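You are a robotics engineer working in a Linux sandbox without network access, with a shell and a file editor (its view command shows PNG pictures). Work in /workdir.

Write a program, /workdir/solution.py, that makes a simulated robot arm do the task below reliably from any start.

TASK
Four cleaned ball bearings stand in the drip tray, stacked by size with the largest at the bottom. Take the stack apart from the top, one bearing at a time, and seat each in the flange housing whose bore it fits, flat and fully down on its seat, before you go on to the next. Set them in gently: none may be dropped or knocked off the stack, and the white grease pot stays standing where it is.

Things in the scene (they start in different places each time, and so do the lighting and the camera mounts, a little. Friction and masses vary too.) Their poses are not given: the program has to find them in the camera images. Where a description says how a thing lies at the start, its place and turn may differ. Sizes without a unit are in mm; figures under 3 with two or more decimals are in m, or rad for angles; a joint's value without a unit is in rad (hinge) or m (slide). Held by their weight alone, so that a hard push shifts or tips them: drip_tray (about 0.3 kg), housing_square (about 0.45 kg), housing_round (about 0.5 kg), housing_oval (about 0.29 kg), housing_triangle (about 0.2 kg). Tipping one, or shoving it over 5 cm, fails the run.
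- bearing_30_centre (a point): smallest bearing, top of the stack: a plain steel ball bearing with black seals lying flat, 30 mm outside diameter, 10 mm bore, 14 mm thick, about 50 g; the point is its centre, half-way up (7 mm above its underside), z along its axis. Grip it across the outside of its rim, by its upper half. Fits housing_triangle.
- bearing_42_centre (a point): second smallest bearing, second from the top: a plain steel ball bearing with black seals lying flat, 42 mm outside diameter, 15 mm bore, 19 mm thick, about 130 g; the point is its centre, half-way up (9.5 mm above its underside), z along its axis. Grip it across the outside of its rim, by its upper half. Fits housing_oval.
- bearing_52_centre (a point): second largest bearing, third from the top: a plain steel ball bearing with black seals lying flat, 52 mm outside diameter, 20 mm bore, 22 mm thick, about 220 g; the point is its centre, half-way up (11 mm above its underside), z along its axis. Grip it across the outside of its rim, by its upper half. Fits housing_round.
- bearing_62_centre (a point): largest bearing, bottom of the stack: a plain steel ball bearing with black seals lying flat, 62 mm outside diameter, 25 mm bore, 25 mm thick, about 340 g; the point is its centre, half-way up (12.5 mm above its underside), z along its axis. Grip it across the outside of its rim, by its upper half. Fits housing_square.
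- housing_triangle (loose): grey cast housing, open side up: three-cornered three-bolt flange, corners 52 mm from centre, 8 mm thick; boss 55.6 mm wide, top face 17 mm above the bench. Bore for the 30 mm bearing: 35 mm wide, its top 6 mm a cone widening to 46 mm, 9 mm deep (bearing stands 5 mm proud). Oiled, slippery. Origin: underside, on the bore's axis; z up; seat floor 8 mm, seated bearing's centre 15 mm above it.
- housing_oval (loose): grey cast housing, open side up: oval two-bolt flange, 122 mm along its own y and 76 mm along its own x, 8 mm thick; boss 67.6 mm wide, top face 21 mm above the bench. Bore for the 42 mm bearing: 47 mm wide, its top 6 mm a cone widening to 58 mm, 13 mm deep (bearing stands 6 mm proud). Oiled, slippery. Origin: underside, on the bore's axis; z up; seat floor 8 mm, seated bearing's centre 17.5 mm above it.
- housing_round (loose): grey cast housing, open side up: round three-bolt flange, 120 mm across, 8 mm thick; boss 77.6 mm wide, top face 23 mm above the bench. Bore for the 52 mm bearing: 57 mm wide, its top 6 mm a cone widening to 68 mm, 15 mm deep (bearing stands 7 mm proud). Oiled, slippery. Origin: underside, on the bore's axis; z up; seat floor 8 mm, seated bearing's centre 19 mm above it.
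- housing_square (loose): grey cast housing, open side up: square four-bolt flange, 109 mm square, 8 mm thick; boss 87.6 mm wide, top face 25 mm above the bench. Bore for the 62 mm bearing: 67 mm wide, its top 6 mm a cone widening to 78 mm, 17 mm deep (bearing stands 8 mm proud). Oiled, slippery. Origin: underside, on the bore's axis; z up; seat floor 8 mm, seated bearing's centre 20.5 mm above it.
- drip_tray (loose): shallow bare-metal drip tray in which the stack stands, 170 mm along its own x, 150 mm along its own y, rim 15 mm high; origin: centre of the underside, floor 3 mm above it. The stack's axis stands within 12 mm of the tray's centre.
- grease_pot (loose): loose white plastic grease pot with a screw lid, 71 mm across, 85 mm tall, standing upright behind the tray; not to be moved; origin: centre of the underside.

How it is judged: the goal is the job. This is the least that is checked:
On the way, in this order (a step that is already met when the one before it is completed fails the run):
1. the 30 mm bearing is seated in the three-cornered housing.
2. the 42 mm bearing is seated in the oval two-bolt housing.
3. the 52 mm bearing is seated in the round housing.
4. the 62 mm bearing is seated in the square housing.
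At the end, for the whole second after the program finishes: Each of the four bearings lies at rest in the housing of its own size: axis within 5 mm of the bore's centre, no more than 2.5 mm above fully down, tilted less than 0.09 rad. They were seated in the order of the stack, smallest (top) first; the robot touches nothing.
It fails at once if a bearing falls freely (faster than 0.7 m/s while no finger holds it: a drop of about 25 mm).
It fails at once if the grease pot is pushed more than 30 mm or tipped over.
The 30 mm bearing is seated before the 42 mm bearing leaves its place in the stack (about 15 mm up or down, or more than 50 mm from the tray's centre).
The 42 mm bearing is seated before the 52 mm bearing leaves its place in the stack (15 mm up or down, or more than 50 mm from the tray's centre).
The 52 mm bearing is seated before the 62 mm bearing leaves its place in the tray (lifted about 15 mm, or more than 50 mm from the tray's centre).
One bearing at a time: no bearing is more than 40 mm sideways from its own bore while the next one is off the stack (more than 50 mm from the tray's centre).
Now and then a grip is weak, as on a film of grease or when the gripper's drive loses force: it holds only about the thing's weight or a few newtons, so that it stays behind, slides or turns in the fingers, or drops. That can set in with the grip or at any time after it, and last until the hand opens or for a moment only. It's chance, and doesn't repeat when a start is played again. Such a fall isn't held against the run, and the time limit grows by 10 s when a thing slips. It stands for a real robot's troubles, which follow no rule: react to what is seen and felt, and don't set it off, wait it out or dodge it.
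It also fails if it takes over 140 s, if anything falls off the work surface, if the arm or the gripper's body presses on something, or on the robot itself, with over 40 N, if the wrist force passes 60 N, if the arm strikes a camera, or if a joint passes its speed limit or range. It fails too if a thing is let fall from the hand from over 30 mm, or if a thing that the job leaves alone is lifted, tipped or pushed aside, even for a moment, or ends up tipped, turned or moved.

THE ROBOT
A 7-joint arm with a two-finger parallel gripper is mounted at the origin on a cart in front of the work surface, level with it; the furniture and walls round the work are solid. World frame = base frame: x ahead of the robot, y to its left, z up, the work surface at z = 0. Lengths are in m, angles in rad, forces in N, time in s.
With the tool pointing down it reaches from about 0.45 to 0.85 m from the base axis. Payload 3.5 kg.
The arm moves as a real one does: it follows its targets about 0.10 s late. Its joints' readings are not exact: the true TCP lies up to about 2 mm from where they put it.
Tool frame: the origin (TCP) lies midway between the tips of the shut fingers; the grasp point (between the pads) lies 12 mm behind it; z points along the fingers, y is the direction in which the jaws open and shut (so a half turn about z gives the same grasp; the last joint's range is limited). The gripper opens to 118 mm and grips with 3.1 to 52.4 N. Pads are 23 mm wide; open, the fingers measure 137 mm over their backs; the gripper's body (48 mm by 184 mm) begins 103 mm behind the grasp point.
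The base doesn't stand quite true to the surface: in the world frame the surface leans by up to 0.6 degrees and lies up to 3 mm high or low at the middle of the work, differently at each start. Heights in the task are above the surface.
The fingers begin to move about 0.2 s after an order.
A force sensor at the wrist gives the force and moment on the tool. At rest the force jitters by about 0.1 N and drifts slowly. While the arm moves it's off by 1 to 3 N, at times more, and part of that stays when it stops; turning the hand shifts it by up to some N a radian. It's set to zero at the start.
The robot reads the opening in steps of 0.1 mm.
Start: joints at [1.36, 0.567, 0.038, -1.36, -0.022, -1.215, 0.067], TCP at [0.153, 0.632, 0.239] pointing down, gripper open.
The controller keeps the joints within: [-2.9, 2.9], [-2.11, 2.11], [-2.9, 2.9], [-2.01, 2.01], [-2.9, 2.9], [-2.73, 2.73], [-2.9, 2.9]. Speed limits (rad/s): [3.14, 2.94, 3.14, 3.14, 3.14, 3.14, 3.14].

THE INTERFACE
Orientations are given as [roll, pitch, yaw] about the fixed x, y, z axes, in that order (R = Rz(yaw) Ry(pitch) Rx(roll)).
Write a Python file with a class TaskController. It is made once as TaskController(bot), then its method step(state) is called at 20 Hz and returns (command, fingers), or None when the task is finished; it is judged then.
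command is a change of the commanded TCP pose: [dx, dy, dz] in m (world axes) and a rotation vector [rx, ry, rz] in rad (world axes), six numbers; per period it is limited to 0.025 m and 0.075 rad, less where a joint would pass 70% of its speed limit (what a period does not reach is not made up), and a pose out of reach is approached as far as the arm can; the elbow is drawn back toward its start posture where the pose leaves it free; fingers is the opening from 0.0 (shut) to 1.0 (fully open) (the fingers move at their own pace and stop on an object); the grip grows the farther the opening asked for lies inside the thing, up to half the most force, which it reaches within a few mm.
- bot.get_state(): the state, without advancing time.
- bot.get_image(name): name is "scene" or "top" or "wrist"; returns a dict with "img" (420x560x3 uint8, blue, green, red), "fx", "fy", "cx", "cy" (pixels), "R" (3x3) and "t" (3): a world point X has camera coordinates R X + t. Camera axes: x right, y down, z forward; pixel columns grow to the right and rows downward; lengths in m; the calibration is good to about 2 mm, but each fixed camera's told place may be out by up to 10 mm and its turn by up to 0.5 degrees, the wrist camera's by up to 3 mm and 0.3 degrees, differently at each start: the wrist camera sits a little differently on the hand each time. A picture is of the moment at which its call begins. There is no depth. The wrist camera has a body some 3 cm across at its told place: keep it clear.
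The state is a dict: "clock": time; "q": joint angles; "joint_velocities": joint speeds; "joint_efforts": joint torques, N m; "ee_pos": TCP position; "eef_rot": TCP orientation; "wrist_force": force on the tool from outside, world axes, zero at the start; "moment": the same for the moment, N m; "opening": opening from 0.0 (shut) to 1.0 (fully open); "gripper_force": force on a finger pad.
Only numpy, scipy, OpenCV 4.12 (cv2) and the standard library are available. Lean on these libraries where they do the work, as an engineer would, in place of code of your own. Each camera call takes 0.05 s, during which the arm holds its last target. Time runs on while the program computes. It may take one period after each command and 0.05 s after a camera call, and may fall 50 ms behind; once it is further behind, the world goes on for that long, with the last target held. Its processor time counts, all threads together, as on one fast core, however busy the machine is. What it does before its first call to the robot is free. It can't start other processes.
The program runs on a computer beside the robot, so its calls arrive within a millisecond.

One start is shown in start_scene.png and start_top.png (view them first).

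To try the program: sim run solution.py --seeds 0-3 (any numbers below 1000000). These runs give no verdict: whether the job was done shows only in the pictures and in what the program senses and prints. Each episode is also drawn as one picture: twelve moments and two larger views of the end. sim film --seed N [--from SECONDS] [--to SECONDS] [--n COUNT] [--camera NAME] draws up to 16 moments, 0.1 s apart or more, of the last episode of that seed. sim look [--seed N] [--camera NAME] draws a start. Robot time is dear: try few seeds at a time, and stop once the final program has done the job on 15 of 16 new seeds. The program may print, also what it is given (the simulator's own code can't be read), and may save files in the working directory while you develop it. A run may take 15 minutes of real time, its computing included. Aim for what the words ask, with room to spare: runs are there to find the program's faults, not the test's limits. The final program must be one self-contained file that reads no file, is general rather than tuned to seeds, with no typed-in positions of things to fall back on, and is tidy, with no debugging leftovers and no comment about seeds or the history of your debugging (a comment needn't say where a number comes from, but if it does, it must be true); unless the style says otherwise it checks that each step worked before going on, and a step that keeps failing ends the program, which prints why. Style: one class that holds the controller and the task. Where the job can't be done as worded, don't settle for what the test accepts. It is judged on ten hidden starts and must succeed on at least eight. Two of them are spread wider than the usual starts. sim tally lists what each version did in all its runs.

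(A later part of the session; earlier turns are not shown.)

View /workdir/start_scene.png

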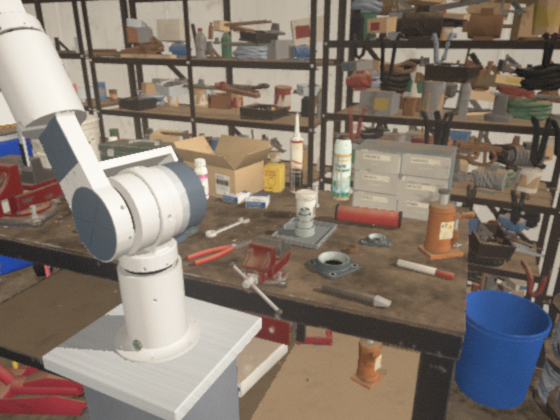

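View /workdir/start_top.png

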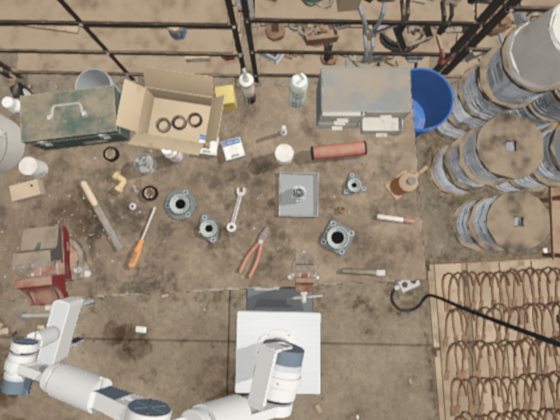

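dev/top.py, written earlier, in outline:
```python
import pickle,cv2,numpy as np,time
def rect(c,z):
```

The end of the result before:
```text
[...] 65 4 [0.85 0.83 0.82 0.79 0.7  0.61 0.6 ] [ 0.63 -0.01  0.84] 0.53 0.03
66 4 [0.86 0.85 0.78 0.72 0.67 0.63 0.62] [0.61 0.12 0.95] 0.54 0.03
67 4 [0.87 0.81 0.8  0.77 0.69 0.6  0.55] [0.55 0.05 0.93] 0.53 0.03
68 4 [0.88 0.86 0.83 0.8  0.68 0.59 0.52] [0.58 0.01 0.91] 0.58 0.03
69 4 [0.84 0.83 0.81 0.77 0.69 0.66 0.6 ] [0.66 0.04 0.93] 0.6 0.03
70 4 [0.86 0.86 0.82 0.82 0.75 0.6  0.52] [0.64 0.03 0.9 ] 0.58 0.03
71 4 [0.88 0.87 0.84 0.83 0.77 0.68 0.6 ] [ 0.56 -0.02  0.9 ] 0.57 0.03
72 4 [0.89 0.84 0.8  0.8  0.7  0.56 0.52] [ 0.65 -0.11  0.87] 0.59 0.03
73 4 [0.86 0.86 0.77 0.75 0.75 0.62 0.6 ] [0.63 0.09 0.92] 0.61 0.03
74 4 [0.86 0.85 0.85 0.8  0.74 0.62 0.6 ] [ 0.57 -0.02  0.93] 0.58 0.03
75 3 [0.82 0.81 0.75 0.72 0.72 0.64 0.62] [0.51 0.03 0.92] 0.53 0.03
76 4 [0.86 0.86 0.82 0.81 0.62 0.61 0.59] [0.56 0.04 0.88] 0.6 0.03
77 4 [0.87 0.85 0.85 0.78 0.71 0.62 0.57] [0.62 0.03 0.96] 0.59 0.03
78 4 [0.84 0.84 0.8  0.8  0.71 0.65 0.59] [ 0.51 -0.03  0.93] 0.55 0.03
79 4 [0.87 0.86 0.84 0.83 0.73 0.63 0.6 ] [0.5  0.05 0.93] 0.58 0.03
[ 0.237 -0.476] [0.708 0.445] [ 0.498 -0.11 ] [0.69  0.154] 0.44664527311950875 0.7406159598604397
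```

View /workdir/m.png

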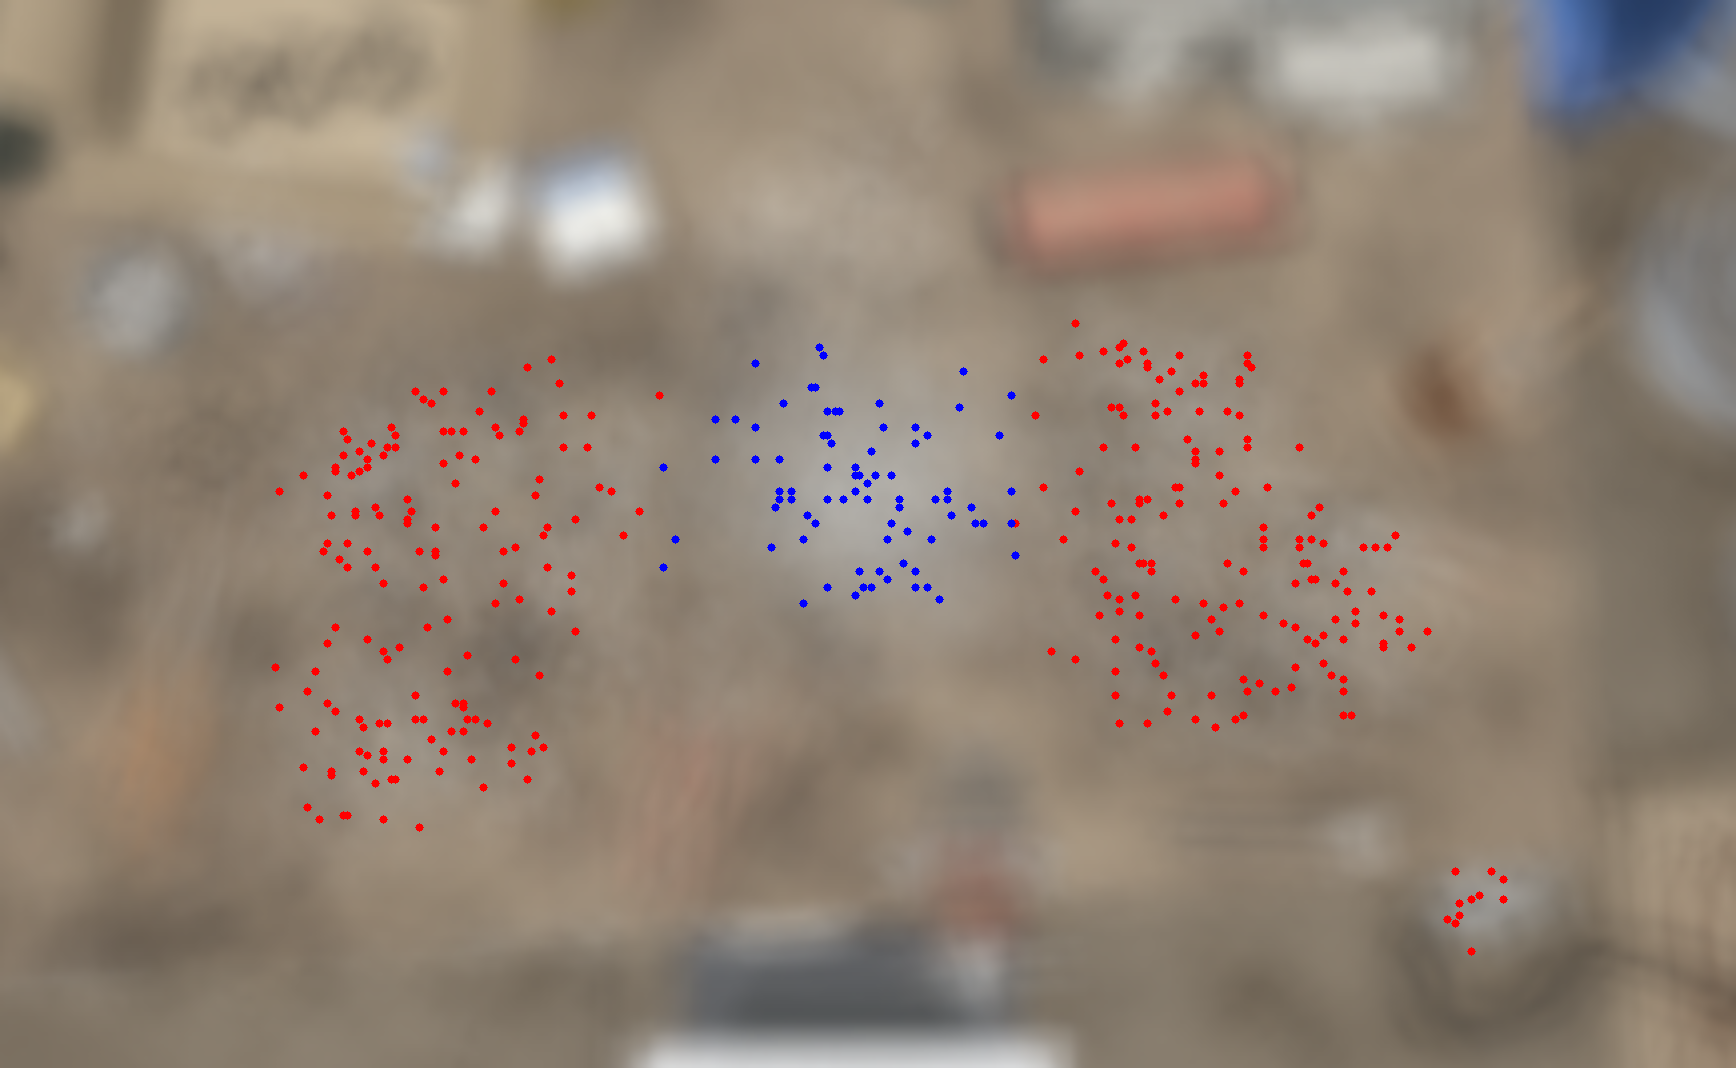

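```bash
cd /workdir; python3 -c "
import pickle,cv2,numpy as np
st,d=pickle.load(open('data/p0.pkl','rb'))
def ray(c,u,v):
    r=c['R'].T@np.array([(u-c['cx'])/c['fx'],(v-c['cy'])/c['fy'],1]);return -c['R'].T@c['t'],r/np.linalg.norm(r)
def tri(a,b):
    rs=[ray(d['top'],100+a[0]/4,90+a[1]/4),ray(d['scene'],140+b[0]/4,100+(b[1]-880)/4)]
    A=sum(np.eye(3)-np.outer(r,r) for o,r in rs);B=sum((np.eye(3)-np.outer(r,r))@o for o,r in rs);return np.linalg.solve(A,B).round(3)
print('jack top',tri((1258,357),(1207,1220)),'shoulder',tri((1245,362),(1203,1280)),'handle',tri((1318,305),(1325,1315)))
print('bottle',tri((283,262),(247,1133)),'pot',tri((694,228),(626,1235)),'vise',tri((830,715),(520,1430)),'vise back',tri((830,770),(480,1450)),'flap',tri((420,262),(410,1150)),'stud',tri((749,166),(707,1215)))
"
cat > dev/top2.py <<'E'
import sys; sys.path.insert(0,'dev')
from top import *
# disc, boss, bolts, bolt circle r, corner r, body r
K={'tri':(.0228,.0556,3,.0405,.0115,.028),'oval':(.0316,.0676,2,.046,.015,.038),'rnd':(.0415,.0776,3,.0505,.0,.060),'sq':(.0514,.0876,4,.0555,.015,.044)}
def tmpl(k,a):
    dd,boss,n,br,cr,body=K[k]; N=150; T=np.full((N,N),.35,'f4'); c=(N-1)/2
    ang=a+2*np.pi*np.arange(n)/n; B=np.c_[np.cos(ang),np.sin(ang)]*br*1000
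    th=np.linspace(0,6.28,40); U=np.c_[np.cos(th),np.sin(th)]*1000
    pts=np.vstack([U*body]+[b+U*cr for b in B])+c
    cv2.fillConvexPoly(T,cv2.convexHull(pts.round().astype('i4')),.58)
    g=np.arange(N)-c; u,v=np.meshgrid(g,g)
    T[np.hypot(u,v)<boss*500-4]=.95; T[np.hypot(u,v)<dd*500]=.1
    for b in B: r=np.hypot(u-b[0],v-b[1]); T[r<9]=.95; T[r<4.5]=.1
    return cv2.resize(cv2.GaussianBlur(T,(0,0),3),(N//3,N//3),interpolation=cv2.INTER_AREA)
TT={k:[tmpl(k,a) for a in np.arange(0,2*np.pi/K[k][2],.2)] for k in K}
for s in range(80):
    t0=time.process_time()
    im=rect(dict(C,img=cv2.imread(f'looks/{s}.png')),.01); X,Y=np.meshgrid(xs,ys,indexing='ij'); reach=np.hypot(X,Y); ok=(reach>.35)&(reach<.88)
    r=[]
    for k in K:
        h={'tri':6,'oval':3,'rnd':3,'sq':0}[k]
        sc=np.max([cv2.matchTemplate(np.ascontiguousarray(im[...,0]),T[h:50-h,h:50-h],cv2.TM_CCOEFF_NORMED) for T in TT[k]],0); sc=np.pad(sc,((25-h,24-h),)*2)*ok
        a,b=np.unravel_index(sc.argmax(),sc.shape); m=sc[a,b]; sc[np.hypot(X-xs[a],Y-ys[b])<.05]=0; r.append((xs[a],ys[b],m,sc.max()))
    r=np.array(r); print(s,r[:,2].round(2),r[:,3].round(2),min(np.linalg.norm(r[i,:2]-r[j,:2]) for i in range(4) for j in range(i)).round(3),round(time.process_time()-t0,2))
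E
python3 dev/top2.py
```

```text
jack top [ 0.642 -0.461  0.185] shoulder [ 0.644 -0.462  0.141] handle [ 0.701 -0.54   0.105]
bottle [0.733 0.394 0.16 ] pot [0.779 0.032 0.083] vise [ 0.331 -0.091  0.102] vise back [ 0.282 -0.09   0.108] flap [0.746 0.254 0.151] stud [ 0.837 -0.02   0.09 ]
0 [0.9  0.9  0.94 0.93] [0.75 0.72 0.8  0.7 ] 0.202 0.1
1 [0.93 0.92 0.91 0.91] [0.7  0.68 0.79 0.7 ] 0.153 0.08
2 [0.89 0.84 0.9  0.81] [0.72 0.7  0.69 0.71] 0.142 0.08
3 [0.91 0.87 0.84 0.9 ] [0.72 0.65 0.79 0.62] 0.146 0.08
4 [0.92 0.88 0.89 0.9 ] [0.71 0.68 0.8  0.67] 0.181 0.08
5 [0.89 0.85 0.89 0.86] [0.76 0.71 0.81 0.63] 0.125 0.08
6 [0.91 0.91 0.86 0.89] [0.75 0.68 0.81 0.63] 0.168 0.08
7 [0.91 0.89 0.9  0.87] [0.7  0.64 0.76 0.68] 0.24 0.08
8 [0.88 0.88 0.89 0.88] [0.76 0.73 0.82 0.64] 0.142 0.08
9 [0.9  0.87 0.87 0.89] [0.73 0.69 0.8  0.65] 0.14 0.07
10 [0.89 0.88 0.92 0.91] [0.76 0.71 0.8  0.7 ] 0.116 0.08
11 [0.88 0.87 0.83 0.88] [0.71 0.66 0.73 0.66] 0.149 0.08
12 [0.9  0.88 0.89 0.87] [0.74 0.74 0.83 0.62] 0.206 0.08
13 [0.91 0.91 0.92 0.88] [0.75 0.72 0.8  0.68] 0.213 0.08
14 [0.91 0.88 0.9  0.92] [0.71 0.69 0.77 0.67] 0.152 0.08
15 [0.88 0.87 0.9  0.86] [0.74 0.7  0.75 0.67] 0.174 0.07
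16 [0.9  0.88 0.9  0.88] [0.73 0.71 0.81 0.66] 0.181 0.08
17 [0.91 0.9  0.9  0.91] [0.74 0.68 0.79 0.66] 0.191 0.07
18 [0.91 0.87 0.91 0.87] [0.75 0.73 0.81 0.66] 0.201 0.08
19 [0.88 0.92 0.85 0.9 ] [0.74 0.69 0.83 0.62] 0.119 0.08
20 [0.85 0.81 0.84 0.86] [0.67 0.67 0.67 0.72] 0.147 0.08
21 [0.9  0.83 0.87 0.89] [0.69 0.65 0.79 0.71] 0.171 0.08
22 [0.91 0.89 0.88 0.89] [0.76 0.73 0.82 0.65] 0.145 0.08
23 [0.87 0.84 0.86 0.89] [0.72 0.67 0.74 0.71] 0.143 0.08
24 [0.91 0.89 0.9  0.89] [0.71 0.68 0.78 0.67] 0.199 0.07
25 [0.85 0.89 0.86 0.87] [0.71 0.66 0.69 0.69] 0.187 0.07
26 [0.88 0.89 0.9  0.9 ] [0.74 0.71 0.82 0.65] 0.152 0.07
27 [0.92 0.89 0.89 0.91] [0.75 0.74 0.83 0.65] 0.157 0.07
28 [0.88 0.9  0.89 0.9 ] [0.74 0.7  0.8  0.66] 0.197 0.07
29 [0.9  0.9  0.91 0.89] [0.74 0.76 0.83 0.65] 0.204 0.07
30 [0.91 0.88 0.83 0.85] [0.75 0.66 0.74 0.71] 0.2 0.07
31 [0.92 0.85 0.88 0.83] [0.73 0.7  0.77 0.65] 0.165 0.07
32 [0.86 0.87 0.9  0.89] [0.7  0.69 0.82 0.66] 0.201 0.07
33 [0.9  0.83 0.84 0.79] [0.68 0.65 0.69 0.67] 0.205 0.07
34 [0.92 0.85 0.88 0.89] [0.73 0.68 0.81 0.65] 0.13 0.07
35 [0.89 0.91 0.85 0.92] [0.72 0.65 0.8  0.65] 0.178 0.07
36 [0.91 0.9  0.9  0.9 ] [0.75 0.73 0.8  0.66] 0.133 0.07
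37 [0.89 0.87 0.91 0.88] [0.72 0.69 0.81 0.67] 0.161 0.07
38 [0.91 0.88 0.92 0.88] [0.73 0.68 0.79 0.68] 0.148 0.07
39 [0.92 0.92 0.9  0.9 ] [0.77 0.75 0.84 0.65] 0.162 0.07
40 [0.92 0.89 0.86 0.91] [0.74 0.66 0.79 0.64] 0.236 0.07
41 [0.92 0.92 0.91 0.9 ] [0.76 0.73 0.83 0.65] 0.135 0.07
42 [0.88 0.89 0.86 0.89] [0.74 0.67 0.8  0.65] 0.187 0.07
43 [0.93 0.89 0.89 0.86] [0.74 0.67 0.78 0.66] 0.161 0.07
44 [0.89 0.88 0.9  0.87] [0.71 0.7  0.73 0.69] 0.186 0.07
45 [0.8  0.87 0.88 0.86] [0.7  0.65 0.68 0.73] 0.151 0.07
46 [0.91 0.88 0.91 0.89] [0.73 0.71 0.78 0.66] 0.126 0.07
47 [0.92 0.9  0.92 0.92] [0.76 0.72 0.82 0.68] 0.148 0.07
48 [0.9  0.87 0.85 0.87] [0.74 0.69 0.8  0.64] 0.138 0.07
49 [0.88 0.87 0.9  0.88] [0.72 0.7  0.8  0.67] 0.175 0.07
50 [0.89 0.87 0.88 0.9 ] [0.71 0.72 0.79 0.66] 0.117 0.07
51 [0.88 0.88 0.89 0.86] [0.72 0.68 0.76 0.65] 0.154 0.07
52 [0.89 0.9  0.91 0.9 ] [0.71 0.71 0.74 0.74] 0.185 0.07
53 [0.93 0.91 0.91 0.88] [0.73 0.72 0.81 0.67] 0.27 0.07
54 [0.89 0.89 0.89 0.87] [0.75 0.71 0.82 0.63] 0.139 0.07
55 [0.87 0.88 0.86 0.91] [0.73 0.68 0.8  0.64] 0.143 0.07
56 [0.9  0.81 0.91 0.85] [0.7  0.71 0.73 0.71] 0.16 0.07
57 [0.92 0.89 0.9  0.92] [0.75 0.71 0.83 0.68] 0.172 0.07
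58 [0.91 0.9  0.91 0.9 ] [0.75 0.75 0.81 0.67] 0.163 0.07
59 [0.92 0.87 0.86 0.9 ] [0.75 0.68 0.8  0.63] 0.148 0.07
60 [0.87 0.85 0.84 0.87] [0.7  0.65 0.7  0.73] 0.173 0.07
61 [0.91 0.87 0.78 0.87] [0.75 0.64 0.78 0.6 ] 0.0 0.07
62 [0.92 0.88 0.91 0.93] [0.72 0.72 0.81 0.68] 0.184 0.07
63 [0.89 0.89 0.84 0.85] [0.71 0.64 0.77 0.68] 0.214 0.07
64 [0.92 0.9  0.88 0.91] [0.73 0.67 0.81 0.64] 0.17 0.08
65 [0.9  0.84 0.9  0.89] [0.69 0.72 0.74 0.69] 0.153 0.07
66 [0.87 0.88 0.91 0.91] [0.74 0.73 0.83 0.66] 0.162 0.07
67 [0.86 0.87 0.86 0.91] [0.72 0.69 0.79 0.68] 0.134 0.08
68 [0.87 0.89 0.9  0.88] [0.75 0.72 0.76 0.71] 0.176 0.08
69 [0.9  0.88 0.88 0.92] [0.76 0.69 0.79 0.66] 0.173 0.08
70 [0.9  0.89 0.9  0.81] [0.71 0.7  0.67 0.7 ] 0.233 0.07
71 [0.9  0.88 0.9  0.91] [0.75 0.76 0.82 0.66] 0.175 0.07
72 [0.89 0.9  0.85 0.92] [0.7  0.65 0.78 0.69] 0.214 0.08
73 [0.91 0.89 0.87 0.89] [0.73 0.73 0.81 0.65] 0.133 0.08
74 [0.88 0.9  0.87 0.9 ] [0.73 0.7  0.75 0.69] 0.174 0.08
75 [0.89 0.87 0.84 0.86] [0.72 0.7  0.83 0.62] 0.155 0.08
76 [0.9  0.88 0.89 0.88] [0.71 0.68 0.73 0.73] 0.174 0.07
77 [0.9  0.85 0.87 0.85] [0.71 0.72 0.77 0.69] 0.145 0.08
78 [0.9  0.91 0.89 0.87] [0.76 0.69 0.8  0.66] 0.168 0.07
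79 [0.91 0.9  0.93 0.9 ] [0.71 0.68 0.78 0.71] 0.144 0.07
```

```bash
cd /workdir; python3 -c "
import numpy as np
P=np.load('data/P.npy')[:,:4].reshape(-1,2); P=P[P[:,0]>.3]
for name,Q,ob,r in [('jack',P[P[:,1]<0],np.array([.642,-.461]),.038),('bottle',P[P[:,1]>0],np.array([.733,.394]),.022)]:
  print(name,np.sort(np.linalg.norm(Q-ob,axis=1))[:6].round(3))
  for d in range(-40,61,10):
    y=np.arctan2(Q[:,1],Q[:,0])+np.radians(d); ex=np.c_[np.cos(y),np.sin(y)]; ey=np.c_[np.sin(y),-np.cos(y)]
    a=((ob-Q)*ex).sum(1); b=((ob-Q)*ey).sum(1)
    body=np.hypot(np.maximum(abs(a)-.024,0),np.maximum(abs(b)-.092,0))-r; cam=np.hypot(a-.074,b+.022)-.017-.02
    print(d,np.sort(body)[:3].round(3),np.sort(cam)[:3].round(3))
"
```

View /workdir/pics/film_2_0.png

```text
jack [0.114 0.125 0.13  0.136 0.141 0.143]
-40 [0.025 0.033 0.039] [0.016 0.026 0.027]
-30 [0.036 0.046 0.047] [0.006 0.016 0.019]
-20 [0.045 0.053 0.055] [0.    0.011 0.016]
-10 [0.044 0.046 0.049] [0.001 0.012 0.019]
0 [0.028 0.044 0.048] [0.008 0.018 0.026]
10 [0.016 0.047 0.047] [0.019 0.028 0.037]
20 [0.008 0.033 0.041] [0.032 0.04  0.05 ]
30 [0.009 0.02  0.028] [0.045 0.053 0.063]
40 [0.011 0.011 0.02 ] [0.059 0.067 0.073]
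50 [0.008 0.01  0.012] [0.072 0.08  0.084]
60 [-0.004  0.004  0.004] [0.084 0.093 0.097]
bottle [0.093 0.102 0.106 0.107 0.108 0.109]
-40 [0.009 0.016 0.018] [-0.005 -0.     0.001]
-30 [0.024 0.025 0.027] [-0.005 -0.002  0.002]
-20 [0.036 0.036 0.037] [-0.014 -0.006 -0.003]
-10 [0.043 0.045 0.048] [-0.021 -0.012 -0.006]
0 [0.044 0.046 0.05 ] [-0.017 -0.01  -0.007]
10 [0.033 0.037 0.039] [-0.005 -0.005 -0.001]
20 [0.019 0.025 0.028] [0.004 0.008 0.012]
30 [0.004 0.009 0.015] [0.016 0.021 0.025]
40 [-0.01  -0.003  0.007] [0.029 0.035 0.035]
50 [-0.009 -0.003  0.001] [0.042 0.045 0.046]
60 [-0.008 -0.005 -0.002] [0.055 0.056 0.059]
```

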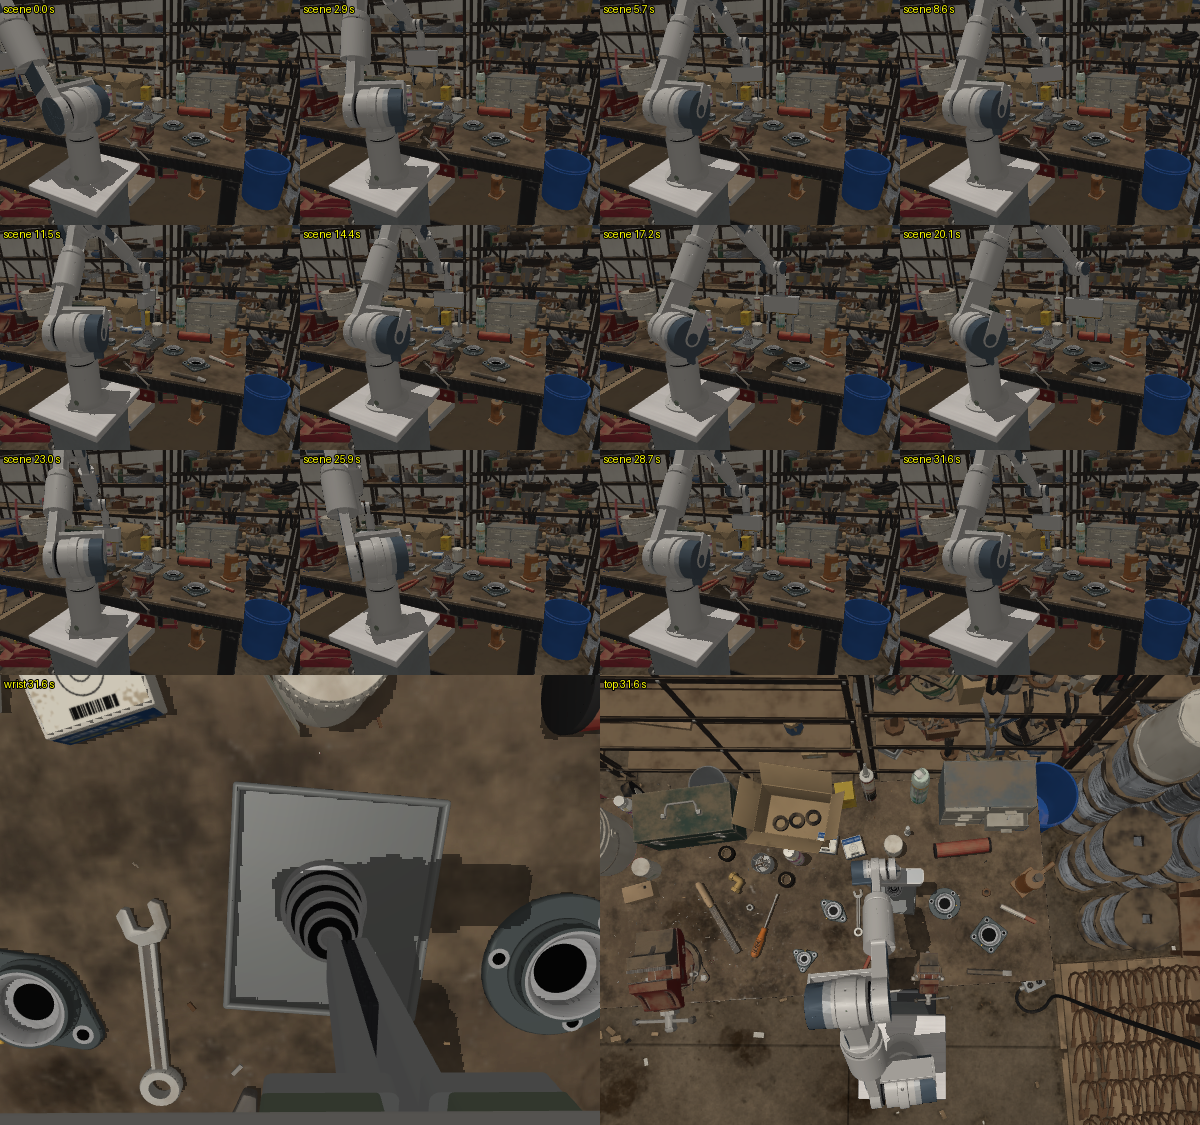

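```bash
cd /workdir; python3 -c "import matplotlib; print(matplotlib.__version__)"; python3 -c "
import pickle,numpy as np
np.set_printoptions(suppress=True,linewidth=200)
log,ims=pickle.load(open('data/p1.pkl','rb'))
for st,p,f in log:
  if 14.3<st['clock']<16.5 or 28<st['clock']<30.3: print(round(st['clock'],2),(p*1000).round(1),((st['ee_pos']-p)*1000).round(2),st['wrist_force'].round(2),st['moment'].round(3))
"
```

```text
14.35 [612.8   8.  120. ] [ 4.99 18.05  0.37] [ 2.51 -0.55 -0.11] [ 0.051 -0.098 -0.028]
14.4 [609.5  -3.6 120. ] [ 5.88 22.42  0.17] [ 2.71 -1.99 -0.44] [ 0.042 -0.088 -0.02 ]
14.45 [605.8 -17.  120. ] [ 6.76 25.34  0.23] [ 2.01 -0.77 -0.83] [-0.006 -0.082 -0.02 ]
14.5 [601.6 -31.9 120. ] [ 7.65 27.74  0.4 ] [ 2.67 -0.45  0.83] [-0.017 -0.075 -0.032]
14.55 [597.1 -47.7 120. ] [ 8.38 29.69  0.58] [ 3.07 -1.41 -0.36] [-0.028 -0.071 -0.029]
14.6 [592.5 -64.  120. ] [ 8.87 30.89  0.73] [ 1.75 -0.99  0.13] [-0.038 -0.078 -0.022]
14.65 [587.9 -80.3 120. ] [ 9.07 31.16  0.87] [ 1.25 -2.7   0.74] [-0.042 -0.071 -0.021]
14.7 [583.4 -96.1 120. ] [ 8.98 30.48  0.98] [ 2.06 -1.83 -1.06] [-0.073 -0.059 -0.031]
14.75 [ 579.2 -111.   120. ] [ 8.61 28.88  1.07] [ 1.66 -2.82  0.43] [-0.089 -0.063 -0.022]
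14.8 [ 575.5 -124.4  120. ] [ 7.96 26.44  1.12] [ 1.53 -2.49  1.21] [-0.11  -0.062 -0.019]
14.85 [ 572.2 -136.   120. ] [ 7.06 23.24  1.14] [ 0.69 -2.48 -1.01] [-0.123 -0.049 -0.027]
14.9 [ 569.6 -145.4  120. ] [ 5.94 19.36  1.12] [ 0.54 -3.69 -0.93] [-0.128 -0.055 -0.022]
14.95 [ 567.6 -152.3  120. ] [ 4.65 14.92  1.08] [ 0.99 -3.71 -0.24] [-0.137 -0.037 -0.023]
15.0 [ 566.4 -156.6  120. ] [ 3.22 10.06  1.03] [ 1.05 -3.82 -0.66] [-0.143 -0.039 -0.019]
15.05 [ 566. -158.  120.] [1.7  5.01 1.07] [ 1.06 -3.91  0.67] [-0.171 -0.041 -0.026]
15.1 [ 566. -158.  120.] [0.41 1.33 1.11] [ 1.39 -2.39  0.59] [-0.141 -0.028 -0.023]
15.15 [ 566. -158.  120.] [-0.2   0.07  1.14] [ 1.18 -2.45 -0.06] [-0.117 -0.055 -0.03 ]
15.2 [ 566. -158.  120.] [-0.51 -0.25  1.14] [ 1.74 -2.49 -0.04] [-0.095 -0.053 -0.026]
15.25 [ 566. -158.  120.] [-0.83 -0.72  1.17] [ 1.98 -1.96 -0.03] [-0.077 -0.064 -0.019]
15.3 [ 566. -158.  120.] [-1.21 -1.32  1.21] [ 1.67 -2.51 -0.22] [-0.09  -0.053 -0.026]
15.35 [ 566. -158.  120.] [-1.49 -1.56  1.27] [ 1.95 -2.56 -0.1 ] [-0.085 -0.077 -0.026]
15.4 [ 566. -158.  120.] [-1.65 -1.41  1.31] [ 1.89 -2.32  0.12] [-0.078 -0.065 -0.021]
15.45 [ 566. -158.  120.] [-1.73 -1.05  1.35] [ 2.13 -1.97  0.14] [-0.094 -0.078 -0.019]
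15.55 [ 566.  -158.   117.7] [-1.79 -0.3   3.7 ] [ 1.76 -2.54 -0.1 ] [-0.08  -0.056 -0.025]
15.6 [ 566.  -158.   111.2] [-1.26 -0.1   9.61] [ 1.87 -2.54  0.91] [-0.048 -0.028 -0.015]
15.65 [ 566.  -158.   101.5] [ 0.9  -0.35 16.89] [ 2.29 -3.18  0.84] [-0.048 -0.021 -0.019]
15.7 [ 566. -158.   90.] [ 4.   -0.93 22.9 ] [ 2.57 -2.35  1.96] [-0.068 -0.112 -0.017]
15.75 [ 566.  -158.    78.5] [ 5.18 -1.11 25.03] [ 3.84 -2.74  0.95] [-0.075 -0.095 -0.027]
15.8 [ 566.  -158.    68.8] [ 4.8  -0.93 23.16] [ 2.52 -1.41  0.31] [-0.073 -0.066 -0.03 ]
15.85 [ 566.  -158.    62.3] [ 4.01 -0.68 18.01] [ 2.58 -1.91 -1.12] [-0.064 -0.056 -0.023]
15.9 [ 566. -158.   60.] [ 3.17 -0.44 10.5 ] [ 2.63 -1.98 -1.73] [-0.071 -0.059 -0.035]
15.95 [ 566. -158.   60.] [ 2.23 -0.19  3.91] [ 2.09 -1.69 -1.72] [-0.072 -0.069 -0.018]
16.0 [ 566. -158.   60.] [ 1.48 -0.01  0.95] [ 1.68 -2.07 -0.65] [-0.063 -0.044 -0.027]
16.05 [ 566. -158.   60.] [ 1.39 -0.03  0.6 ] [ 1.81 -2.37  0.31] [-0.077 -0.063 -0.029]
16.1 [ 566. -158.   60.] [ 1.44 -0.09  0.63] [ 2.22 -2.15  0.29] [-0.077 -0.07  -0.023]
16.15 [ 566. -158.   60.] [ 1.36 -0.08  0.66] [ 1.94 -2.19 -0.04] [-0.063 -0.065 -0.029]
16.2 [ 566. -158.   60.] [ 1.25 -0.03  0.7 ] [ 1.9  -2.28 -0.12] [-0.071 -0.067 -0.021]
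16.25 [ 566. -158.   60.] [1.14 0.01 0.74] [ 1.98 -2.26  0.01] [-0.062 -0.068 -0.017]
16.3 [ 566. -158.   60.] [1.03 0.05 0.77] [ 1.98 -2.34 -0.07] [-0.062 -0.064 -0.033]
16.4 [ 566.  -158.    62.7] [ 0.86  0.07 -1.83] [ 1.61 -2.32  0.1 ] [-0.066 -0.057 -0.022]
16.45 [ 566.  -158.    70.3] [ 0.83  0.15 -9.29] [ 1.31 -2.33 -0.91] [-0.077 -0.052 -0.026]
28.05 [604.2  49.4 130. ] [-10.38   8.97   2.77] [ 2.28 -2.48  1.33] [-0.093 -0.081 -0.027]
28.1 [608.6  43.6 130. ] [-9.15  7.19  2.73] [ 2.92 -2.73  0.19] [-0.088 -0.083 -0.012]
28.15 [612.3  38.7 130. ] [-7.83  5.49  2.67] [ 3.06 -2.41 -1.4 ] [-0.111 -0.069 -0.033]
28.2 [615.2  34.9 130. ] [-6.32  4.24  2.45] [ 1.47 -2.51 -0.14] [-0.114 -0.084 -0.02 ]
28.25 [617.3  32.2 130. ] [-4.73  3.22  2.09] [ 1.6  -2.86 -0.54] [-0.106 -0.091 -0.021]
28.3 [618.6  30.5 130. ] [-3.19  2.06  1.68] [ 1.81 -1.94  0.26] [-0.087 -0.092 -0.017]
28.35 [619.  30. 130.] [-1.68  0.68  1.32] [ 2.07 -2.19 -0.22] [-0.099 -0.099 -0.032]
28.4 [619.  30. 130.] [-0.6  -0.35  1.07] [ 2.   -2.58  0.26] [-0.081 -0.088 -0.026]
28.45 [619.  30. 130.] [-0.21 -0.55  0.96] [ 1.77 -2.3  -0.02] [-0.08  -0.075 -0.032]
28.5 [619.  30. 130.] [-0.14 -0.26  0.95] [ 1.65 -2.41  0.07] [-0.069 -0.073 -0.018]
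28.55 [619.  30. 130.] [-0.11  0.14  0.9 ] [ 1.87 -2.19 -0.19] [-0.075 -0.075 -0.014]
28.6 [619.  30. 130.] [-0.06  0.45  0.85] [ 2.12 -2.08 -0.3 ] [-0.077 -0.064 -0.021]
28.65 [619.  30. 130.] [-0.01  0.62  0.81] [ 2.2  -2.18  0.02] [-0.066 -0.068 -0.027]
28.7 [619.  30. 130.] [0.05 0.66 0.77] [ 2.06 -2.07  0.08] [-0.061 -0.064 -0.025]
28.75 [619.  30. 130.] [0.1  0.63 0.75] [ 1.76 -2.09 -0.01] [-0.073 -0.072 -0.026]
28.8 [619.  30. 130.] [0.16 0.56 0.72] [ 2.06 -2.09  0.07] [-0.077 -0.067 -0.027]
28.85 [619.  30. 130.] [0.21 0.5  0.69] [ 2.   -2.1  -0.08] [-0.063 -0.077 -0.02 ]
28.9 [619.  30. 130.] [0.26 0.43 0.66] [ 1.89 -2.18  0.01] [-0.061 -0.081 -0.022]
28.95 [619.  30. 130.] [0.31 0.39 0.64] [ 2.   -1.92  0.  ] [-0.064 -0.061 -0.027]
29.0 [619.  30. 130.] [0.36 0.35 0.61] [ 2.18 -2.07  0.18] [-0.076 -0.075 -0.023]
29.05 [619.  30. 130.] [0.41 0.32 0.58] [ 1.78 -1.94  0.1 ] [-0.067 -0.068 -0.018]
29.1 [619.  30. 130.] [0.45 0.3  0.56] [ 1.9  -2.04  0.08] [-0.07  -0.072 -0.021]
29.15 [619.  30. 130.] [0.49 0.29 0.54] [ 2.04 -2.21  0.02] [-0.069 -0.071 -0.023]
29.2 [619.  30. 130.] [0.54 0.29 0.51] [ 1.92 -2.29  0.1 ] [-0.06  -0.079 -0.024]
29.25 [619.  30. 130.] [0.58 0.29 0.49] [ 1.69 -2.01  0.02] [-0.077 -0.06  -0.034]
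29.3 [619.  30. 130.] [0.62 0.29 0.47] [ 1.9  -2.1  -0.06] [-0.068 -0.065 -0.032]
29.35 [619.  30. 130.] [0.66 0.29 0.45] [ 1.97 -2.02  0.3 ] [-0.072 -0.075 -0.032]
29.4 [619.  30. 130.] [0.7  0.3  0.43] [ 1.87 -2.19  0.06] [-0.06  -0.058 -0.01 ]
29.45 [619.  30. 130.] [0.74 0.3  0.41] [ 1.79 -2.03 -0.02] [-0.063 -0.067 -0.022]
29.5 [619.  30. 130.] [0.77 0.31 0.39] [ 1.87 -1.85  0.1 ] [-0.064 -0.059 -0.034]
29.55 [619.  30. 130.] [0.81 0.32 0.37] [ 1.87 -2.04 -0.13] [-0.075 -0.069 -0.033]
29.6 [619.  30. 130.] [0.84 0.32 0.35] [ 1.84 -2.09 -0.07] [-0.076 -0.066 -0.024]
29.65 [619.  30. 130.] [0.88 0.32 0.33] [ 1.94 -2.05 -0.25] [-0.075 -0.069 -0.025]
29.7 [619.  30. 130.] [0.91 0.33 0.31] [ 2.   -2.12 -0.24] [-0.068 -0.071 -0.02 ]
29.75 [619.  30. 130.] [0.95 0.33 0.3 ] [ 2.01 -1.91 -0.04] [-0.073 -0.064 -0.025]
29.8 [619.  30. 130.] [0.98 0.34 0.28] [ 1.78 -2.07  0.05] [-0.068 -0.066 -0.013]
29.85 [619.  30. 130.] [1.01 0.34 0.26] [ 2.06 -1.89 -0.19] [-0.073 -0.063 -0.031]
29.9 [619.  30. 130.] [1.09 0.35 0.41] [ 2.1  -1.89 -0.37] [-0.068 -0.074 -0.023]
29.95 [619.  30. 130.] [1.2  0.36 0.74] [ 1.9  -1.89 -0.26] [-0.064 -0.064 -0.027]
30.0 [619.  30. 130.] [1.04 0.34 0.92] [ 2.02 -2.02 -0.27] [-0.061 -0.077 -0.015]
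30.05 [619.  30. 130.] [0.62 0.3  0.89] [ 1.97 -2.01 -0.17] [-0.082 -0.055 -0.024]
30.1 [619.  30. 130.] [0.36 0.27 0.87] [ 1.8  -2.33  0.27] [-0.066 -0.082 -0.017]
30.15 [619.  30. 130.] [0.23 0.26 0.85] [ 1.75 -2.27  0.16] [-0.066 -0.07  -0.019]
30.2 [619.  30. 130.] [0.14 0.25 0.84] [ 1.94 -2.2  -0.02] [-0.059 -0.076 -0.031]
30.25 [619.  30. 130.] [0.08 0.25 0.82] [ 1.91 -2.05 -0.11] [-0.073 -0.056 -0.02 ]
Traceback (most recent call last):
  File "<string>", line 1, in <module>
    import matplotlib; print(matplotlib.__version__)
    ^^^^^^^^^^^^^^^^^
ModuleNotFoundError: No module named 'matplotlib'
```

```bash
cd /workdir; cat > dev/fk.py <<'E'
import pickle,numpy as np
from scipy.optimize import least_squares
from scipy.spatial.transform import Rotation as Rot
log,ims=pickle.load(open('data/p1.pkl','rb'))
def fk(q,L):
    R=np.eye(3);p=np.array([0,0,L[0]])
    for i,(ax,s) in enumerate(zip('zyzyzyz',[1,1,1,-1,1,-1,1])):
        R=R@Rot.from_euler(ax,s*q[i]).as_matrix()
        if i in(1,3,5): p=p+R[:,2]*L[(i+1)//2]
    return p
S=[l[0] for l in log[::12]]
s=least_squares(lambda L:np.concatenate([fk(a['q'],L)-a['ee_pos'] for a in S]),[.3,.45,.45,.3]);print(s.x,abs(s.fun).max())
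L=s.x
for z in [0.01,.02,.06,.12,.2]:
    d2=L[1]**2+L[2]**2+2*L[1]*L[2]*np.cos(2.01); print(z,np.sqrt(d2-(z+L[3]-L[0])**2))
P=np.load('data/P.npy')[:,:4].reshape(-1,2);print(np.sort(np.hypot(*P.T))[:12].round(3))
E
python3 dev/fk.py
```

```text
[1.63701614 0.446264   0.43295657 1.61185325] 0.04131837316658239
0.01 0.4712297432430378
0.02 0.47144536139593596
0.06 0.47018481498356185
0.12 0.46183688400797807
0.2 0.43785770559505033
[0.447 0.449 0.458 0.46  0.462 0.462 0.463 0.467 0.471 0.472 0.473 0.473]
```

```bash
cd /workdir; cat > dev/fk.py <<'E'
import pickle,numpy as np
from scipy.optimize import least_squares
from scipy.spatial.transform import Rotation as Rot
log,ims=pickle.load(open('data/p1.pkl','rb'))
def fk(q,L):
    R=np.eye(3);p=np.array([0,0,L[0]])
    for i,(ax,s) in enumerate(zip('zyzyzyz',[1,1,1,-1,1,-1,1])):
        R=R@Rot.from_euler(ax,s*q[i]).as_matrix()
        if i in(1,2,3,4,5): p=p+R@np.array({1:[0,0,L[1]],2:[L[4],0,0],3:[L[5],0,L[2]],4:[L[6],0,0],5:[0,0,L[3]]}[i])
    return p
S=[l[0] for l in log[::12]]
s=least_squares(lambda L:np.r_[np.concatenate([fk(a['q'],L)-a['ee_pos'] for a in S]),1e-3*(L[3]-.3)],[.3,.45,.45,.3,0,0,0]);print(s.x.round(4),abs(s.fun).max())
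L=s.x
for q2 in np.arange(.2,.9,.05): print(q2.round(2),fk([0,q2,0,-2.01,0,-(np.pi-q2-2.01),0],L).round(3))
E
python3 dev/fk.py
```

```text
[ 1.1203  0.482   0.388   1.1681  0.0041  0.0993 -0.1221] 0.05013168122844178
0.2 [0.425 0.    0.211]
0.25 [0.437 0.    0.189]
0.3 [0.449 0.    0.167]
0.35 [0.459 0.    0.144]
0.4 [0.468 0.    0.121]
0.45 [0.476 0.    0.098]
0.5 [0.482 0.    0.074]
0.55 [0.488 0.    0.049]
0.6 [0.492 0.    0.025]
0.65 [0.495 0.    0.   ]
0.7 [ 0.497  0.    -0.025]
0.75 [ 0.497  0.    -0.049]
0.8 [ 0.497  0.    -0.074]
0.85 [ 0.495  0.    -0.099]
```

```bash
cd /workdir; cat > dev/fk.py <<'E'
import pickle,numpy as np
from scipy.optimize import least_squares
from scipy.spatial.transform import Rotation as Rot
log,ims=pickle.load(open('data/p1.pkl','rb'))
def Rs(q):
    R=np.eye(3);o=[R]
    for i,(ax,s) in enumerate(zip('zyzyzyz',[1,1,1,-1,1,-1,1])):
        R=R@Rot.from_euler(ax,s*q[i]).as_matrix(); o.append(R)
    return np.hstack(o)
S=[l[0] for l in log[::3]]
A=np.vstack([Rs(a['q']) for a in S]);b=np.concatenate([a['ee_pos'] for a in S])
x=np.linalg.lstsq(A,b,rcond=1e-6)[0];print(x.reshape(-1,3).round(4),abs(A@x-b).max())
print(max((Rot.from_matrix(Rs(a['q'])[:,-3:])*Rot.from_euler('xyz',a['eef_rot']).inv()).magnitude() for a in S))
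for q2 in np.arange(.2,.9,.05): p=Rs([0,q2,0,-2.01,0,-(np.pi-q2-2.01),0])@x;print(q2.round(2),p.round(3),np.hypot(*p[:2]).round(3))
E
python3 dev/fk.py
```

```text
[[-0.      0.      0.1415]
 [-0.      0.0413  0.1415]
 [-0.      0.0413  0.2572]
 [ 0.     -0.0346  0.2572]
 [-0.     -0.0346  0.1973]
 [ 0.     -0.0229  0.1973]
 [ 0.     -0.023   0.1699]
 [-0.      0.      0.1699]] 8.326672684688674e-16
3.141592653589793
0.2 [ 0.419 -0.032  0.212] 0.42
0.25 [ 0.432 -0.032  0.191] 0.433
0.3 [ 0.444 -0.032  0.169] 0.445
0.35 [ 0.454 -0.032  0.146] 0.455
0.4 [ 0.464 -0.032  0.123] 0.465
0.45 [ 0.472 -0.032  0.1  ] 0.473
0.5 [ 0.48  -0.032  0.076] 0.481
0.55 [ 0.486 -0.032  0.052] 0.487
0.6 [ 0.49  -0.032  0.028] 0.491
0.65 [ 0.494 -0.032  0.003] 0.495
0.7 [ 0.496 -0.032 -0.022] 0.497
0.75 [ 0.498 -0.032 -0.047] 0.499
0.8 [ 0.497 -0.032 -0.071] 0.498
0.85 [ 0.496 -0.032 -0.096] 0.497
```

```bash
cd /workdir; cat > dev/reg.py <<'E'
import sys; sys.path.insert(0,'dev')
from top import *
P=np.load('data/P.npy'); ref=cv2.imread('looks/0.png',0); out=[]
for s in range(80):
    im=cv2.imread(f'looks/{s}.png',0)
    def sh(x0,x1,y0,y1):
        m=cv2.matchTemplate(im,ref[y0:y1,x0:x1],cv2.TM_CCOEFF_NORMED); _,v,_,l=cv2.minMaxLoc(m); return l[0]-x0,l[1]-y0,v
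    a=sh(228,330,300,345); b=sh(320,410,75,135)
    Q=P[s,:4]+np.array([a[1],a[0]])*.0039; Q=Q[Q[:,0]>.3]; out+=list(np.hypot(*Q.T))
    if np.hypot(*Q.T).min()<.49: print(s,a,b,Q[np.hypot(*Q.T).argmin()].round(3),np.hypot(*Q.T).min().round(3))
print(np.sort(out)[:25].round(3),np.sort(out)[-5:])
E
python3 dev/reg.py
```

```text
2 (1, -6, 0.8313624858856201) (-8, -6, 0.8743798732757568) [ 0.439 -0.208] 0.485
3 (0, -6, 0.8251128792762756) (-5, -5, 0.9469971656799316) [0.367 0.268] 0.454
4 (-2, 4, 0.8968380689620972) (-9, 1, 0.8629339337348938) [0.382 0.248] 0.455
9 (0, -4, 0.8831164240837097) (0, -2, 0.9319478869438171) [ 0.428 -0.221] 0.482
12 (-9, -4, 0.8392290472984314) (-6, 1, 0.9025987982749939) [0.428 0.212] 0.478
15 (0, -2, 0.851375162601471) (-3, -5, 0.8814917206764221) [0.373 0.298] 0.478
24 (0, -6, 0.889427125453949) (-1, -6, 0.8742456436157227) [ 0.448 -0.185] 0.484
25 (-8, -6, 0.8924086093902588) (-7, -2, 0.9466525912284851) [ 0.424 -0.216] 0.476
32 (-5, -2, 0.8619537949562073) (-8, -1, 0.8818840384483337) [ 0.448 -0.174] 0.481
34 (0, -7, 0.8736699819564819) (-8, -8, 0.8760313987731934) [0.384 0.295] 0.484
36 (2, 1, 0.8742263317108154) (-2, 1, 0.9249792098999023) [ 0.409 -0.252] 0.48
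38 (-1, 2, 0.9346958994865417) (-3, 1, 0.9059839844703674) [0.398 0.24 ] 0.465
44 (1, -3, 0.8871498107910156) (-3, -3, 0.9514882564544678) [0.348 0.293] 0.455
45 (-3, 1, 0.8960203528404236) (-8, 1, 0.9395797252655029) [0.34  0.352] 0.49
46 (2, -6, 0.799470067024231) (-2, -8, 0.9079581499099731) [0.307 0.345] 0.461
50 (-3, -3, 0.8215129971504211) (-3, 1, 0.9663254618644714) [ 0.396 -0.2  ] 0.444
52 (-4, -2, 0.8569244742393494) (-8, -2, 0.9375579357147217) [0.37  0.252] 0.448
55 (-5, -2, 0.8529037833213806) (-11, -5, 0.8765007257461548) [0.394 0.285] 0.486
61 (3, -6, 0.9332070350646973) (-2, -7, 0.9048844575881958) [0.385 0.298] 0.486
66 (-1, -4, 0.8440918326377869) (-5, -1, 0.9299138784408569) [0.356 0.318] 0.478
70 (-12, -4, 0.8959429860115051) (-10, -1, 0.940077543258667) [0.32  0.365] 0.486
71 (-4, -7, 0.8405377268791199) (-4, -5, 0.9543156027793884) [0.339 0.339] 0.479
72 (-8, -4, 0.6782139539718628) (-9, -2, 0.95741206407547) [ 0.446 -0.168] 0.477
75 (-7, 0, 0.8767216205596924) (-9, 4, 0.8982449769973755) [0.387 0.226] 0.448
76 (-1, -8, 0.8895300626754761) (-2, -7, 0.9657578468322754) [0.368 0.246] 0.443
[0.443 0.444 0.448 0.448 0.454 0.455 0.455 0.461 0.465 0.467 0.476 0.477
 0.478 0.478 0.478 0.479 0.48  0.481 0.482 0.484 0.484 0.485 0.485 0.486
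 0.486] [0.72334061 0.72353558 0.72400338 0.7251487  0.72739462]
```

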